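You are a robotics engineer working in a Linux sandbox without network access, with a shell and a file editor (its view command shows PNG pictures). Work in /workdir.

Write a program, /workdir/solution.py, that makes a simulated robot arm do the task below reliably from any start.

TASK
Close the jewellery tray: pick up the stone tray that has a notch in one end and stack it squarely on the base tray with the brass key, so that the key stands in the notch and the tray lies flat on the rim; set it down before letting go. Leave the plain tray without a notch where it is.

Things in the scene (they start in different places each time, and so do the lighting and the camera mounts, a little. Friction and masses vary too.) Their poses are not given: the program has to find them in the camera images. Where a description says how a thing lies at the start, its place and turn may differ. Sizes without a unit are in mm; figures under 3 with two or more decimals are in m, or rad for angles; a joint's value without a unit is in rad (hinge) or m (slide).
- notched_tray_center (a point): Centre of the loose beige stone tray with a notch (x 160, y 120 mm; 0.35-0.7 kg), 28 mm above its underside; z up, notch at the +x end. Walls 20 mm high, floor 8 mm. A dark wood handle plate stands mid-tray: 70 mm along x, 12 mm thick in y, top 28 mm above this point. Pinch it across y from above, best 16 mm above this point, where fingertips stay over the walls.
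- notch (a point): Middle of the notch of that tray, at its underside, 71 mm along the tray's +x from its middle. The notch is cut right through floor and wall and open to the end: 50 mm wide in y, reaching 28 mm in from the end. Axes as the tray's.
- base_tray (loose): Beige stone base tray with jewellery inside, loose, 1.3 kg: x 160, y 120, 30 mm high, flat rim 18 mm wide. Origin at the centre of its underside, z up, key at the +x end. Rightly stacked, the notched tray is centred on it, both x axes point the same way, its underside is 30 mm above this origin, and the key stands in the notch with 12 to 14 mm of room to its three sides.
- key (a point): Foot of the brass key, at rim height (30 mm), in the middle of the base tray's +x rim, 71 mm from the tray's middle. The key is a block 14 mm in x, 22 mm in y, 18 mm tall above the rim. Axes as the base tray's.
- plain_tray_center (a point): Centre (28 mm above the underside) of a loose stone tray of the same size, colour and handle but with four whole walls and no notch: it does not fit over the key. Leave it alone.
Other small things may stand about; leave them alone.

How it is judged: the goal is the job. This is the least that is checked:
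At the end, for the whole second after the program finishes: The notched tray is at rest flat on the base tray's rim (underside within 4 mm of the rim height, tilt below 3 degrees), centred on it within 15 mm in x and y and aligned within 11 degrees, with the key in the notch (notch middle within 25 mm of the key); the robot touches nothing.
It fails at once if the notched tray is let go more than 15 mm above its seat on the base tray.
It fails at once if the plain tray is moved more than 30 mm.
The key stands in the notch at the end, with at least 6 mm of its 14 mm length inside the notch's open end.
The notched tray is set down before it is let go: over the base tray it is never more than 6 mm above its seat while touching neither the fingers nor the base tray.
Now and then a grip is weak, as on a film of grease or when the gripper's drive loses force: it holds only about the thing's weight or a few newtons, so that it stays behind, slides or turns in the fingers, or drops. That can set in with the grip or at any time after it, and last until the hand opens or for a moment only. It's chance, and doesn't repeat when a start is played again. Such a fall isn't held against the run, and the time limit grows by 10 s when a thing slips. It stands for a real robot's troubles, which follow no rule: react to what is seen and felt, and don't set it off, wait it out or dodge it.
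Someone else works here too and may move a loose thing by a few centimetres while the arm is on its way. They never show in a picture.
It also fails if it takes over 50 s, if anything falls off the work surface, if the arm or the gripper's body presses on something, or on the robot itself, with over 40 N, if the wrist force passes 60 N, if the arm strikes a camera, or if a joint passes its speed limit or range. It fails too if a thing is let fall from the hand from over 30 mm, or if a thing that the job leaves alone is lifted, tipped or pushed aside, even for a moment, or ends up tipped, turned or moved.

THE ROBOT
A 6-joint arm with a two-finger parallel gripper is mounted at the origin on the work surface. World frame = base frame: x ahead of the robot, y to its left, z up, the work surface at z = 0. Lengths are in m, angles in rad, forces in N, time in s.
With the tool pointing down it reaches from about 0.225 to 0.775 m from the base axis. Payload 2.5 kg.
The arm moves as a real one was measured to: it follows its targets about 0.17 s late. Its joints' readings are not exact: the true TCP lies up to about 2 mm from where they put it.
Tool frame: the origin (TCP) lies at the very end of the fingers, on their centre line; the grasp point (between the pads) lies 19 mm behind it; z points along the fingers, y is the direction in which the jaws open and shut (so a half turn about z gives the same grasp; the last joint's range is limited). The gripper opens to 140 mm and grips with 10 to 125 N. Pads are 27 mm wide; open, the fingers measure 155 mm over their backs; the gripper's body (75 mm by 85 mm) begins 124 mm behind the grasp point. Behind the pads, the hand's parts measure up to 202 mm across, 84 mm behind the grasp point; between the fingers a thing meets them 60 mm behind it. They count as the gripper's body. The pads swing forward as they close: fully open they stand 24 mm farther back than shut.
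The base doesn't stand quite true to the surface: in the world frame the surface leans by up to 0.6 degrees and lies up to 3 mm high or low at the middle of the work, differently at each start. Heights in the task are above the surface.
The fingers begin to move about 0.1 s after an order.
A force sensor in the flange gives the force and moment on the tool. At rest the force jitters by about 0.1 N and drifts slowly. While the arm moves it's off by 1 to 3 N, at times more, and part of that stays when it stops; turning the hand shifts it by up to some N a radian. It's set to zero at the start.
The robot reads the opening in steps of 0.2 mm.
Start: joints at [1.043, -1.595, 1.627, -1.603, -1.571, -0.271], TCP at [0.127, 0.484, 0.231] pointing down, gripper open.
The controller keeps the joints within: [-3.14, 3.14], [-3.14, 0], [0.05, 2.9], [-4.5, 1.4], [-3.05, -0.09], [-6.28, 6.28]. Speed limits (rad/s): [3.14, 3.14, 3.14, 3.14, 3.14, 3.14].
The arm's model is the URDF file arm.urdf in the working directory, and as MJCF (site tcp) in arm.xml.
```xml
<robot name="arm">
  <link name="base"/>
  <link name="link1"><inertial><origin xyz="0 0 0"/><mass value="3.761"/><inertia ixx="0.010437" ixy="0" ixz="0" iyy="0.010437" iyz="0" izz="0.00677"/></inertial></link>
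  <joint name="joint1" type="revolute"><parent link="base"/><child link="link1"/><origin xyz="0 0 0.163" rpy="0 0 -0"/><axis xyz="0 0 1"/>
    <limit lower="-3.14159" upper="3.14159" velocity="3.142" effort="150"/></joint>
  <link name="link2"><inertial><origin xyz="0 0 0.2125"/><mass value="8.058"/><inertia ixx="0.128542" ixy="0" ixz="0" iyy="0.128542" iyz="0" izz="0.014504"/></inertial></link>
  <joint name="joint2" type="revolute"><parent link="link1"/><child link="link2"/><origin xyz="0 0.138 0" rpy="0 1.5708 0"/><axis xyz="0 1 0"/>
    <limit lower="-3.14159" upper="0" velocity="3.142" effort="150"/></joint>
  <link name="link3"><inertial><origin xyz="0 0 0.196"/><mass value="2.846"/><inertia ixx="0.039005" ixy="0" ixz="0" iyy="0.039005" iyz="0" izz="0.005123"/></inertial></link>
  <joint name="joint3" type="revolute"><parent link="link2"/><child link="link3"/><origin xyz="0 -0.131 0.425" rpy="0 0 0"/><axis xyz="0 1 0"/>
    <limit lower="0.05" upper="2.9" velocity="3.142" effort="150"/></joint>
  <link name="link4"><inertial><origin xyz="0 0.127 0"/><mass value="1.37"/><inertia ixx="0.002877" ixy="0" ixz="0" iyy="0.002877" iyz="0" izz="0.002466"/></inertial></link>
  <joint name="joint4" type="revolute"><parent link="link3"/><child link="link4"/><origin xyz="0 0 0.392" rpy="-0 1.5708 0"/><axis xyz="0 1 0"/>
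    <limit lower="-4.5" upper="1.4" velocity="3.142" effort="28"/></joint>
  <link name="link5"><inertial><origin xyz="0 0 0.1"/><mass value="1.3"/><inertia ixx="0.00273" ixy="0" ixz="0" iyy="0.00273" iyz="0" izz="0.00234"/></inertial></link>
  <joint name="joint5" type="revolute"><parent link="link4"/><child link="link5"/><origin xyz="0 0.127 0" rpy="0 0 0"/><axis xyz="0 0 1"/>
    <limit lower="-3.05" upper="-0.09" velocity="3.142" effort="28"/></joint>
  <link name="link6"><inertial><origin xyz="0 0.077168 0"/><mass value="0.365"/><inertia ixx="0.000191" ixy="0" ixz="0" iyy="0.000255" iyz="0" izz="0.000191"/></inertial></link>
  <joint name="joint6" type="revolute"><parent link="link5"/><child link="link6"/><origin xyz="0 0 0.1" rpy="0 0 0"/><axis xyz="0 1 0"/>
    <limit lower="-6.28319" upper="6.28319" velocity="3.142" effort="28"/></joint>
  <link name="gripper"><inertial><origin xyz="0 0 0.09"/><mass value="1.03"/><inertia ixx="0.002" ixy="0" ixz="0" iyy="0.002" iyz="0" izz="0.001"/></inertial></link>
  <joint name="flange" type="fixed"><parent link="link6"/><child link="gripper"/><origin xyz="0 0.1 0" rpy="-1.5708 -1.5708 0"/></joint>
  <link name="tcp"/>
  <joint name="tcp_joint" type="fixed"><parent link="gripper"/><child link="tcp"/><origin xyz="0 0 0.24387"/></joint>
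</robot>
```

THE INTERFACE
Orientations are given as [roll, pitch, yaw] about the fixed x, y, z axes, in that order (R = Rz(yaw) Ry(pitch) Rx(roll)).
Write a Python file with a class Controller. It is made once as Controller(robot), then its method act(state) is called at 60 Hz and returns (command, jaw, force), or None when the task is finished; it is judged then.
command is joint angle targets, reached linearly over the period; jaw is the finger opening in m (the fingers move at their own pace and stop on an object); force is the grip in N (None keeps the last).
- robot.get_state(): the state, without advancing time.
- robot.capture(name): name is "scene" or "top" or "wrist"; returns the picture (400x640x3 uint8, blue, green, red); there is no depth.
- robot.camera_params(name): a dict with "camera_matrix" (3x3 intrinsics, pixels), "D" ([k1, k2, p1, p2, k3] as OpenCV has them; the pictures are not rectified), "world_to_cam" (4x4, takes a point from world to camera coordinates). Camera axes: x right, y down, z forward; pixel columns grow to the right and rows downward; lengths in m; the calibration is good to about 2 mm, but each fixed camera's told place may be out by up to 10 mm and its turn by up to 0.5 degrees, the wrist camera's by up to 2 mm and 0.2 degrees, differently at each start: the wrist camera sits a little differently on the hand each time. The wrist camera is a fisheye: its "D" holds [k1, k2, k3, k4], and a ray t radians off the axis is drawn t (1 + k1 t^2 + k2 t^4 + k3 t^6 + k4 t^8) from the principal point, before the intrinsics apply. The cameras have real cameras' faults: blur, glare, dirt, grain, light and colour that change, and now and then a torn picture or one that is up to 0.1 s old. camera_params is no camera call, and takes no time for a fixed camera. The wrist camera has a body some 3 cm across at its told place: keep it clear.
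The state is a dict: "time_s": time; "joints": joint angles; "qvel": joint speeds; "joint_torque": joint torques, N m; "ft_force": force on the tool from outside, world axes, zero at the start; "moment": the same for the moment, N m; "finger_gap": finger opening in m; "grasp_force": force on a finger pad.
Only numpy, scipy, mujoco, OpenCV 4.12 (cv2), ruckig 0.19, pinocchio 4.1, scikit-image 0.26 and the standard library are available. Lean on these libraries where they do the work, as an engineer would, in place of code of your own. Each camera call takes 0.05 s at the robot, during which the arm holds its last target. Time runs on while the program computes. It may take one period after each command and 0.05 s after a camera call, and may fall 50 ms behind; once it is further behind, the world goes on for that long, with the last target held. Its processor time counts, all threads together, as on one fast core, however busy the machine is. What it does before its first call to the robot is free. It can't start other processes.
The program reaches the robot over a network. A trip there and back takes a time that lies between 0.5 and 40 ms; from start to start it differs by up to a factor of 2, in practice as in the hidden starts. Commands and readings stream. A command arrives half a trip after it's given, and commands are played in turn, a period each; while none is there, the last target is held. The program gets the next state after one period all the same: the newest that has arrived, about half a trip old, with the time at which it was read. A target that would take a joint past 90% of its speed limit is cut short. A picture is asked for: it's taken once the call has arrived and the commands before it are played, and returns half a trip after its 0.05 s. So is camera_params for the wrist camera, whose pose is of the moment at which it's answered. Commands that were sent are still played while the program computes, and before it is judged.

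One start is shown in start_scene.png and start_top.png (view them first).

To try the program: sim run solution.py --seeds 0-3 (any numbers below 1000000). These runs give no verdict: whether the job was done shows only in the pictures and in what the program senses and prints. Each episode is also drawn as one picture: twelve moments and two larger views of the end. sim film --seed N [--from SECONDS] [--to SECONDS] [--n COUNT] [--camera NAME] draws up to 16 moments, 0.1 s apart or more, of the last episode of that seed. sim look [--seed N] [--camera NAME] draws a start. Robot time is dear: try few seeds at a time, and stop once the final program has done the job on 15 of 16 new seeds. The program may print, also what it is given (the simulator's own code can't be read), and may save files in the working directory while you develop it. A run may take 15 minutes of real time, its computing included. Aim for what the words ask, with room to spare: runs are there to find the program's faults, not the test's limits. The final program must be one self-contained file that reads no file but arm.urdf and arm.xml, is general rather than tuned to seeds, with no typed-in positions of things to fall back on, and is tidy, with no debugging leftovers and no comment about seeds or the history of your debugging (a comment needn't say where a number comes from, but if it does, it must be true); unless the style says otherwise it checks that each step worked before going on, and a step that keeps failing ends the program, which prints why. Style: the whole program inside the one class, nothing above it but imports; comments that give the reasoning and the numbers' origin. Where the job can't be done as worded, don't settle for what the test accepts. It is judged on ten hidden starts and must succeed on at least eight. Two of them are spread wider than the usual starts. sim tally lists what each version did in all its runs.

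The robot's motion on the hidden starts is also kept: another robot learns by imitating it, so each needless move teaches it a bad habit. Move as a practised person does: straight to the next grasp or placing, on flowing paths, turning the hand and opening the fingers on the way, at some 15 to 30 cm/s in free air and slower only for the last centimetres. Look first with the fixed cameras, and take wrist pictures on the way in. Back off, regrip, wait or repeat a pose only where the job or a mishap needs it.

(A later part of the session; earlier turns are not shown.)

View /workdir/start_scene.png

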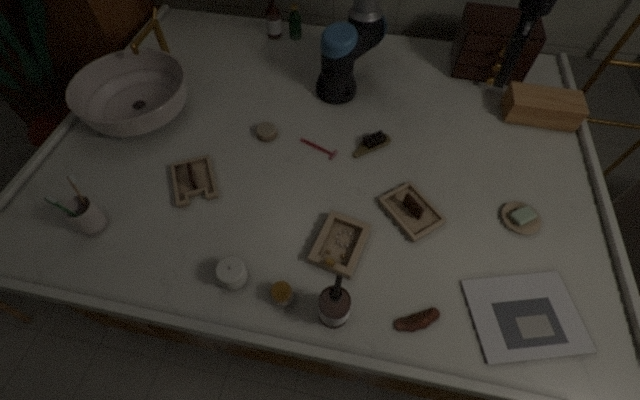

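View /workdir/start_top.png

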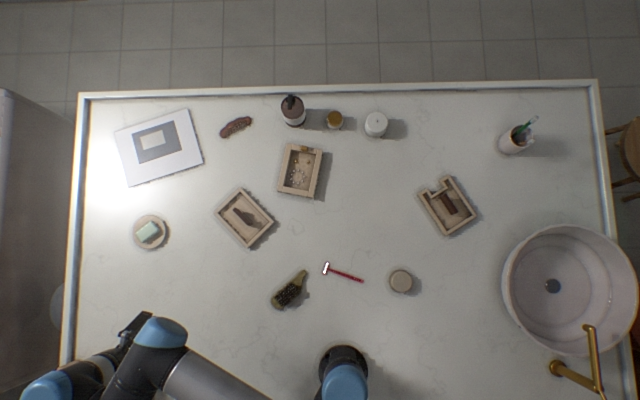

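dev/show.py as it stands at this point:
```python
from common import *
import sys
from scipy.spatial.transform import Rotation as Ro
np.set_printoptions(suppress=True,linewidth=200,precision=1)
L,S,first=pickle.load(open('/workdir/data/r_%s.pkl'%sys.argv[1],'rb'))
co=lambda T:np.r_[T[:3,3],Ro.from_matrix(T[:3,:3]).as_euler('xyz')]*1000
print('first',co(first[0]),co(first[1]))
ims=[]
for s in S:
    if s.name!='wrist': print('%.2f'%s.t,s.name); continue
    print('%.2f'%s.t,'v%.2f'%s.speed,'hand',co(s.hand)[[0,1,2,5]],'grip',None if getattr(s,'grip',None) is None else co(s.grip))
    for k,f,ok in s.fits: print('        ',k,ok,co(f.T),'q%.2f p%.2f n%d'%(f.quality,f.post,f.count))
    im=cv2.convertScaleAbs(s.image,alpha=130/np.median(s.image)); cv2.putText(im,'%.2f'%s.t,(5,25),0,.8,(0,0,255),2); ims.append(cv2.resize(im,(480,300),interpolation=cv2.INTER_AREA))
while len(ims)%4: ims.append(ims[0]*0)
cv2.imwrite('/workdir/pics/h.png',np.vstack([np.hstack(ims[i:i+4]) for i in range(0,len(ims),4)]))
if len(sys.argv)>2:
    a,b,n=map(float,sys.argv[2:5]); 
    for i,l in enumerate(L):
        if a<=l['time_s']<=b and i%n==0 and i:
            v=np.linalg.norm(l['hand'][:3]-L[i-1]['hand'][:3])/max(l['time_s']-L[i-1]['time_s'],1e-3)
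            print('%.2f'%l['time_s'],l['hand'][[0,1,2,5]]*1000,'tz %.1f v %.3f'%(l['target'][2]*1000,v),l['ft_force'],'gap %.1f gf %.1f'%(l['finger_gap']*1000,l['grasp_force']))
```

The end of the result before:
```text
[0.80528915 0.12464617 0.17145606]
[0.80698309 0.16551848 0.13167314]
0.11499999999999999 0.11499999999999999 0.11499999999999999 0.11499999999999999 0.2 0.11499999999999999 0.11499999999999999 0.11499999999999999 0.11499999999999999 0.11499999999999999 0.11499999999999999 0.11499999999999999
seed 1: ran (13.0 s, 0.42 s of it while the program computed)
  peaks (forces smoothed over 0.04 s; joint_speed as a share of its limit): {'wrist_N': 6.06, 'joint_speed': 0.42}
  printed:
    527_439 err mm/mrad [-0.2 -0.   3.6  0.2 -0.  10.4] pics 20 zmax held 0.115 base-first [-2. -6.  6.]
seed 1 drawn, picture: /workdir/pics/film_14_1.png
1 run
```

```bash
cd /workdir/dev; python3 show.py 527_439 4 13 4
```

View /workdir/pics/h.png

View /workdir/pics/film_14_1.png

```text
first [ 527.6 -439.1    0.    -0.1    0.   621.4] [  647.3    66.5     0.      0.     -0.  -1036.5]
0.07 top
0.13 scene
3.84 v0.28 hand [ 449.2 -257.3  231.8  757.5] grip None
         tray True [ 521.6 -448.    -0.9   -0.3    0.   604.3] q0.80 p0.87 n333
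4.28 v0.27 hand [ 486.  -355.4  221.   690.4] grip None
         tray True [ 523.4 -450.8   -1.    -0.4    0.1  600.8] q0.79 p0.77 n290
4.47 v0.20 hand [ 497.5 -396.   196.   664.3] grip None
         tray True [ 523.7 -450.4   -2.2   -0.3    0.1  602.3] q0.78 p0.73 n266
4.67 v0.14 hand [ 507.2 -424.7  170.5  642.8] grip None
         tray True [ 523.5 -448.7    0.3   -0.3    0.1  604.4] q0.79 p0.65 n248
4.87 v0.07 hand [ 515.6 -443.5  143.   624.5] grip None
         tray True [ 524.1 -449.7    0.6   -0.1    0.1  604.6] q0.80 p0.71 n242
5.07 v0.02 hand [ 520.6 -449.6  116.   613.6] grip None
         tray True [ 524.  -449.4    1.     0.     0.1  605.4] q0.79 p0.70 n229
5.34 v0.01 hand [ 523.5 -449.4   81.3  606.9] grip None
         tray True [ 523.9 -449.3    1.9    0.2    0.1  602.5] q0.79 p0.61 n214
5.83 scene
8.11 v0.28 hand [ 602.4 -122.7  114.6 -434.7] grip [ -0.7   2.4 -26.7   0.2  -0.   -1.2]
         base True [  648.     61.8     0.3     0.1     0.1 -1036.3] q0.74 p0.89 n218
8.53 v0.27 hand [ 623.2  -24.7  114.6 -731.2] grip [ -0.6   2.5 -27.    0.3  -0.   -3.1]
         base False [  646.4    59.7     0.3     0.1     0.1 -1035.2] q0.73 p0.00 n56
8.73 v0.18 hand [ 631.1   17.4  114.6 -855. ] grip [ -0.1   2.5 -26.9   0.3  -0.   -3.2]
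         base False [  645.9    63.8     0.2     0.1     0.1 -1035. ] q0.71 p0.00 n25
8.93 v0.10 hand [ 637.6   43.6  114.5 -954.9] grip [ -0.1   2.4 -26.9   0.3   0.   -0.6]
         base True [ 637.5   55.3   -0.3    0.1    0.1 -890.8] q0.76 p0.90 n34
9.13 v0.03 hand [  643.1    56.6   110.  -1015.5] grip [ -0.2   2.4 -27.    0.4   0.1   0.5]
         base True [ 643.7   59.2   -0.4    0.1    0.1 -995.5] q0.78 p0.92 n42
9.32 v0.01 hand [  644.5    58.8    99.1 -1019.5] grip [ -0.8   2.5 -25.8  16.2  34.4   2.2]
         base True [  643.3    58.9    -0.7     0.1     0.1 -1009.5] q0.76 p0.92 n40
9.59 v0.00 hand [ 641.9   58.2   89.2 -970.8] grip [ -0.7   2.6 -26.   16.2  34.4   0.5]
         base True [ 644.8   59.6   -1.     0.1    0.1 -998.1] q0.83 p0.93 n39
9.86 v0.00 hand [ 641.9   58.2   88.7 -985. ] grip [ -0.7   2.6 -26.   16.2  34.4  -0.2]
         base True [  645.6    60.8    -1.2     0.1     0.1 -1022. ] q0.79 p0.92 n40
10.63 v0.00 hand [  643.7    59.7    57.8 -1020.9] grip [ -1.    2.5 -25.8  16.3  34.4   1.5]
         base True [  648.1    61.8    -1.2     0.1     0.1 -1058.4] q0.89 p0.87 n37
11.65 v0.00 hand [  644.     59.8   134.4 -1021.3] grip None
         tray True [  645.     61.1    29.5     0.4     0.1 -1032.1] q0.75 p0.48 n218
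         base True [  645.5    60.8    -1.8     0.1     0.1 -1030.4] q0.82 p0.76 n37
4.03 [ 470.4 -307.5  231.4  721. ] tz 224.7 v 0.232 [-4.3  0.6 -0.6] gap 41.9 gf 0.0
4.09 [ 475.9 -323.   230.4  711. ] tz 215.7 v 0.255 [-1.7 -0.  -0. ] gap 41.9 gf 0.0
4.16 [ 481.2 -339.6  226.9  700.4] tz 203.4 v 0.274 [-1.4  0.1  1.7] gap 41.9 gf 0.0
4.29 [ 491.  -373.3  211.2  679. ] tz 190.1 v 0.293 [-0.9 -1.7 -0.1] gap 41.9 gf 0.0
4.36 [ 494.1 -385.3  203.2  671.2] tz 176.7 v 0.201 [-0.9 -0.2  1.1] gap 41.9 gf 0.0
4.49 [ 501.7 -409.2  185.3  655. ] tz 163.4 v 0.242 [-1.4 -0.5  0. ] gap 41.9 gf 0.0
4.56 [ 504.5 -418.1  176.9  648. ] tz 150.1 v 0.170 [-1.7 -0.1  1. ] gap 41.9 gf 0.0
4.68 [ 510.9 -433.4  159.8  635. ] tz 136.7 v 0.199 [-1.5 -2.  -1.3] gap 41.9 gf 0.0
4.75 [ 513.3 -439.1  150.9  629.3] tz 123.4 v 0.147 [-1.6 -0.2  1.3] gap 41.9 gf 0.0
4.88 [ 518.  -447.1  131.8  619.3] tz 110.1 v 0.166 [-2.  -1.4 -0.6] gap 41.9 gf 0.0
4.95 [ 519.3 -448.7  123.6  616.1] tz 96.9 v 0.109 [-2.7 -1.8 -0.2] gap 41.9 gf 0.0
5.08 [ 521.6 -449.5  105.2  611. ] tz 85.5 v 0.149 [-3.   0.8 -0.6] gap 41.9 gf 0.0
5.15 [ 522.1 -449.    97.3  609.6] tz 75.6 v 0.101 [-2.3 -0.4  1. ] gap 41.9 gf 0.0
5.22 [ 522.9 -449.1   90.3  608.2] tz 64.8 v 0.111 [-2.1  0.7  0.5] gap 41.9 gf 0.0
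5.28 [ 523.5 -449.4   81.8  606.9] tz 52.3 v 0.136 [-2.8 -0.9 -0.3] gap 41.9 gf 0.0
5.41 [ 523.8 -449.3   64.4  605.8] tz 40.5 v 0.116 [-3.2 -1.2 -1. ] gap 41.9 gf 0.0
5.47 [ 524.  -449.5   56.7  605.3] tz 31.9 v 0.123 [-2.4 -0.4  0.3] gap 41.9 gf 0.0
5.54 [ 524.  -449.5   47.7  604.2] tz 27.2 v 0.138 [-0.8 -0.6  0.7] gap 41.9 gf 0.0
5.61 [ 523.9 -449.4   39.1  603.4] tz 26.2 v 0.118 [-2.5  0.3 -1. ] gap 41.9 gf 0.0
5.67 [ 523.8 -449.2   32.8  603. ] tz 26.8 v 0.078 [-1.9  0.5 -0.7] gap 41.9 gf 0.0
5.74 [ 523.8 -449.2   29.4  602.7] tz 26.9 v 0.034 [-2.6 -0.1  0.1] gap 41.9 gf 0.0
5.88 [ 523.8 -449.3   27.3  602.5] tz 26.9 v 0.007 [-2.7 -0.9  0. ] gap 38.0 gf 0.0
5.94 [ 523.9 -449.3   27.1  602.5] tz 26.9 v 0.004 [-2.9 -0.2  0.4] gap 21.8 gf 0.0
6.01 [ 524.  -449.5   27.4  602.5] tz 26.9 v 0.017 [-1.9 -1.1 -0.9] gap 10.4 gf 40.7
6.08 [ 524.  -449.4   27.2  602.5] tz 28.4 v 0.002 [-3.1 -0.1  3.6] gap 10.4 gf 41.3
6.14 [ 523.9 -449.4   27.3  602.5] tz 33.4 v 0.004 [-2.4 -0.9 -1. ] gap 10.4 gf 40.9
6.21 [ 523.6 -449.    28.   602.5] tz 42.4 v 0.022 [-3.1 -0.  -4.5] gap 10.4 gf 40.6
6.28 [ 523.5 -448.9   31.2  602.5] tz 54.7 v 0.068 [-2.8 -0.4 -5.3] gap 10.4 gf 40.6
6.34 [ 523.5 -448.9   37.6  602.4] tz 68.0 v 0.116 [-3.5 -0.6 -6.3] gap 10.4 gf 40.6
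6.41 [ 523.6 -449.    47.2  602.4] tz 81.3 v 0.157 [-1.8  0.5 -4.1] gap 10.4 gf 40.6
6.47 [ 523.7 -449.1   58.7  602.5] tz 94.3 v 0.180 [-0.8 -0.8 -5.7] gap 10.4 gf 40.6
6.54 [ 523.8 -449.3   71.3  602.4] tz 105.0 v 0.191 [-2.4  0.9 -4.4] gap 10.4 gf 40.6
6.61 [ 524.  -449.1   83.9  601.5] tz 111.8 v 0.185 [-2.9 -0.7 -4.7] gap 10.4 gf 40.6
6.67 [ 524.3 -448.    95.2  596.8] tz 114.6 v 0.158 [-3.4 -2.2 -3.1] gap 10.4 gf 40.6
6.74 [ 525.1 -444.7  103.8  586. ] tz 115.0 v 0.130 [-2.7 -2.8 -1.7] gap 10.4 gf 40.6
6.81 [ 526.5 -438.8  109.3  567. ] tz 115.0 v 0.125 [-2.7 -0.5 -3.9] gap 10.4 gf 40.6
6.88 [ 528.5 -430.   112.1  539.1] tz 115.0 v 0.155 [-2.2 -2.1 -3.1] gap 10.4 gf 40.6
6.94 [ 531.3 -418.2  113.4  501.9] tz 115.0 v 0.200 [-3.8 -0.6 -2.8] gap 10.4 gf 40.6
7.01 [ 534.9 -403.6  114.   456.2] tz 115.0 v 0.242 [-4.6 -1.7 -4.3] gap 10.4 gf 40.6
7.08 [ 538.9 -387.3  114.3  404.9] tz 115.0 v 0.258 [-3.6 -0.  -2.6] gap 10.4 gf 40.6
7.14 [ 543.1 -370.   114.5  350.4] tz 115.0 v 0.272 [-3.6  1.1 -3.7] gap 10.4 gf 40.6
7.21 [ 547.4 -352.2  114.6  294.3] tz 115.0 v 0.278 [-4.9 -0.5 -4.8] gap 10.4 gf 40.6
7.28 [ 551.8 -334.2  114.6  237.5] tz 115.0 v 0.278 [-3.1 -1.8 -4.6] gap 10.4 gf 40.6
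7.34 [ 556.1 -316.2  114.6  180.2] tz 115.0 v 0.277 [-5.2 -0.6 -3.6] gap 10.4 gf 40.6
7.41 [ 560.4 -298.1  114.6  122.7] tz 115.0 v 0.281 [-5.3 -1.5 -3. ] gap 10.4 gf 40.6
7.47 [ 564.8 -279.9  114.6   65.1] tz 115.0 v 0.279 [-4.  -0.1 -1.6] gap 10.4 gf 40.6
7.54 [ 569.1 -261.8  114.7    7.5] tz 115.0 v 0.277 [-5.9  0.2 -3.5] gap 10.4 gf 40.6
7.61 [ 573.5 -243.7  114.6  -50.1] tz 115.0 v 0.281 [-5.4  0.4 -5.2] gap 10.4 gf 40.6
7.67 [ 577.8 -225.5  114.6 -107.7] tz 115.0 v 0.280 [-4.6 -1.5 -3.8] gap 10.4 gf 40.6
7.74 [ 582.1 -207.4  114.6 -165.4] tz 115.0 v 0.279 [-5.7 -1.1 -0.9] gap 10.4 gf 40.6
7.81 [ 586.5 -189.3  114.6 -223. ] tz 115.0 v 0.280 [-6.1  1.7 -2.1] gap 10.4 gf 40.6
7.88 [ 590.8 -171.1  114.7 -280.6] tz 115.0 v 0.279 [-5.4  1.8 -4.3] gap 10.4 gf 40.6
7.94 [ 595.1 -153.   114.6 -338.2] tz 115.0 v 0.280 [-4.1  0.7 -1.6] gap 10.4 gf 40.6
8.01 [ 599.5 -134.9  114.6 -395.9] tz 115.0 v 0.282 [-6.8  2.6 -2.8] gap 10.4 gf 40.6
8.14 [ 607.7 -100.   114.6 -504.8] tz 115.0 v 0.227 [-4.6  5.4 -2.9] gap 10.4 gf 40.6
8.21 [ 610.4  -88.2  114.6 -542.3] tz 115.0 v 0.175 [-6.1  2.7 -5.4] gap 10.4 gf 40.6
8.28 [ 613.3  -75.3  114.6 -584.3] tz 115.0 v 0.215 [-6.8  0.8 -3.3] gap 10.4 gf 40.6
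8.34 [ 616.5  -59.9  114.6 -630.5] tz 115.0 v 0.244 [-6.3  0.4 -4.5] gap 10.4 gf 40.6
8.41 [ 619.8  -43.1  114.6 -678.9] tz 115.0 v 0.263 [-4.7  2.  -3.1] gap 10.4 gf 40.6
8.47 [ 623.1  -25.6  114.6 -728.8] tz 115.0 v 0.270 [-4.9  3.  -5.5] gap 10.4 gf 40.6
8.60 [ 628.5    4.1  114.6 -811.9] tz 115.0 v 0.185 [-6.9  6.1 -4.7] gap 10.4 gf 40.6
8.67 [ 630.6   15.4  114.6 -848.1] tz 115.0 v 0.175 [-7.3  3.1 -4.2] gap 10.4 gf 40.6
8.80 [ 635.3   35.7  114.6 -920.6] tz 114.2 v 0.113 [-6.1  3.4 -3.9] gap 10.4 gf 40.6
8.87 [ 637.2   42.4  114.5 -949.6] tz 110.4 v 0.104 [-7.3  3.  -3.6] gap 10.4 gf 40.6
9.00 [ 641.1   53.3  112.6 -999.3] tz 104.1 v 0.063 [-6.2  3.8 -3.8] gap 10.4 gf 40.6
9.07 [  642.8    56.2   110.6 -1013.6] tz 97.8 v 0.062 [-5.7  4.  -2.8] gap 10.4 gf 40.6
9.20 [  644.5    58.8   102.6 -1023.9] tz 93.2 v 0.055 [-5.4  4.7 -3.2] gap 10.4 gf 40.6
9.27 [  644.5    58.8    99.3 -1019.9] tz 89.6 v 0.052 [-5.8  4.8 -4.3] gap 10.4 gf 40.6
9.39 [ 642.9   58.5   93.  -996.9] tz 88.1 v 0.042 [-6.7  3.8 -4.8] gap 10.4 gf 40.6
9.46 [ 642.4   58.4   90.8 -984. ] tz 89.3 v 0.030 [-5.8  4.  -4.6] gap 10.4 gf 40.6
9.53 [ 642.    58.3   89.4 -972.2] tz 90.6 v 0.016 [-6.4  3.9 -4.2] gap 10.4 gf 40.6
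9.66 [ 641.7   58.2   89.5 -966.6] tz 89.6 v 0.007 [-6.1  3.7 -3. ] gap 10.4 gf 40.6
9.72 [ 641.7   58.2   89.8 -971.8] tz 84.7 v 0.000 [-5.6  3.7 -3. ] gap 10.4 gf 40.6
9.79 [ 641.8   58.2   89.  -982.9] tz 76.6 v 0.023 [-6.7  3.1 -2.1] gap 10.4 gf 40.6
9.93 [  641.9    58.4    82.2 -1001.9] tz 67.8 v 0.052 [-6.7  4.  -3.8] gap 10.4 gf 40.6
9.99 [  642.2    58.4    78.  -1004.7] tz 61.1 v 0.074 [-6.3  4.  -3.7] gap 10.4 gf 40.6
10.06 [  642.4    58.5    72.1 -1003.5] tz 58.1 v 0.096 [-5.2  4.7 -3.1] gap 10.4 gf 40.6
10.12 [  642.4    58.8    65.9 -1002. ] tz 58.4 v 0.086 [-5.7  3.9 -3.3] gap 10.4 gf 40.6
10.19 [  642.5    59.     61.7 -1004.2] tz 59.6 v 0.046 [-5.2  4.9 -4. ] gap 10.4 gf 40.6
10.26 [  642.7    59.3    59.8 -1009.9] tz 59.3 v 0.019 [-5.8  3.9 -4.1] gap 10.4 gf 40.6
10.32 [  643.     59.6    59.3 -1015.1] tz 57.9 v 0.007 [-5.9  3.7 -3.1] gap 10.4 gf 40.6
10.39 [  643.2    59.7    58.9 -1018.1] tz 56.6 v 0.010 [-6.1  3.9 -3.4] gap 10.4 gf 40.6
10.46 [  643.4    59.8    58.2 -1019.7] tz 58.2 v 0.010 [-6.6  3.4  2.3] gap 10.4 gf 41.0
10.53 [  643.7    59.7    57.7 -1020.6] tz 58.2 v 0.007 [-6.7  2.6  4.8] gap 10.4 gf 41.4
10.65 [  643.6    59.8    58.  -1021.1] tz 58.2 v 0.003 [-6.4  4.1  1.1] gap 10.4 gf 41.0
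10.72 [  643.6    59.8    58.1 -1021.2] tz 58.2 v 0.002 [-6.3  4.  -0.1] gap 10.4 gf 40.9
10.78 [  643.6    59.9    58.1 -1021.3] tz 58.2 v 0.004 [-5.4  4.8 -0. ] gap 18.4 gf 0.0
10.85 [  643.6    59.8    58.2 -1021.2] tz 58.7 v 0.001 [-5.6  4.5  0.2] gap 34.9 gf 0.0
10.92 [  643.6    59.8    58.3 -1021.3] tz 61.7 v 0.002 [-5.3  4.4 -0.2] gap 41.9 gf 0.0
10.98 [  643.5    59.8    58.8 -1021.3] tz 68.7 v 0.013 [-5.5  4.3 -0.1] gap 41.9 gf 0.0
11.05 [  643.4    59.9    60.9 -1021.2] tz 79.6 v 0.045 [-6.2  4.5 -0.5] gap 41.9 gf 0.0
11.12 [  643.4    59.8    65.9 -1021.3] tz 92.7 v 0.090 [-5.8  3.9 -1.4] gap 41.9 gf 0.0
11.18 [  643.4    59.8    74.  -1021.3] tz 106.0 v 0.139 [-6.3  4.6 -0.7] gap 41.9 gf 0.0
11.25 [  643.6    59.8    84.7 -1021.3] tz 119.0 v 0.171 [-5.2  4.6 -0.4] gap 41.9 gf 0.0
11.32 [  643.8    59.8    96.8 -1021.3] tz 129.4 v 0.187 [-5.9  7.   0.4] gap 41.9 gf 0.0
11.38 [  644.     59.8   109.1 -1021.3] tz 135.9 v 0.183 [-5.7  4.4  1.1] gap 41.9 gf 0.0
11.45 [  644.1    59.8   120.2 -1021.3] tz 138.5 v 0.153 [-5.4  3.4  0.4] gap 41.9 gf 0.0
11.52 [  644.1    59.8   128.6 -1021.3] tz 138.8 v 0.110 [-5.6  3.5  0.5] gap 41.9 gf 0.0
11.58 [  644.     59.8   133.8 -1021.3] tz 138.8 v 0.060 [-5.7  4.5  0.4] gap 41.9 gf 0.0
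```

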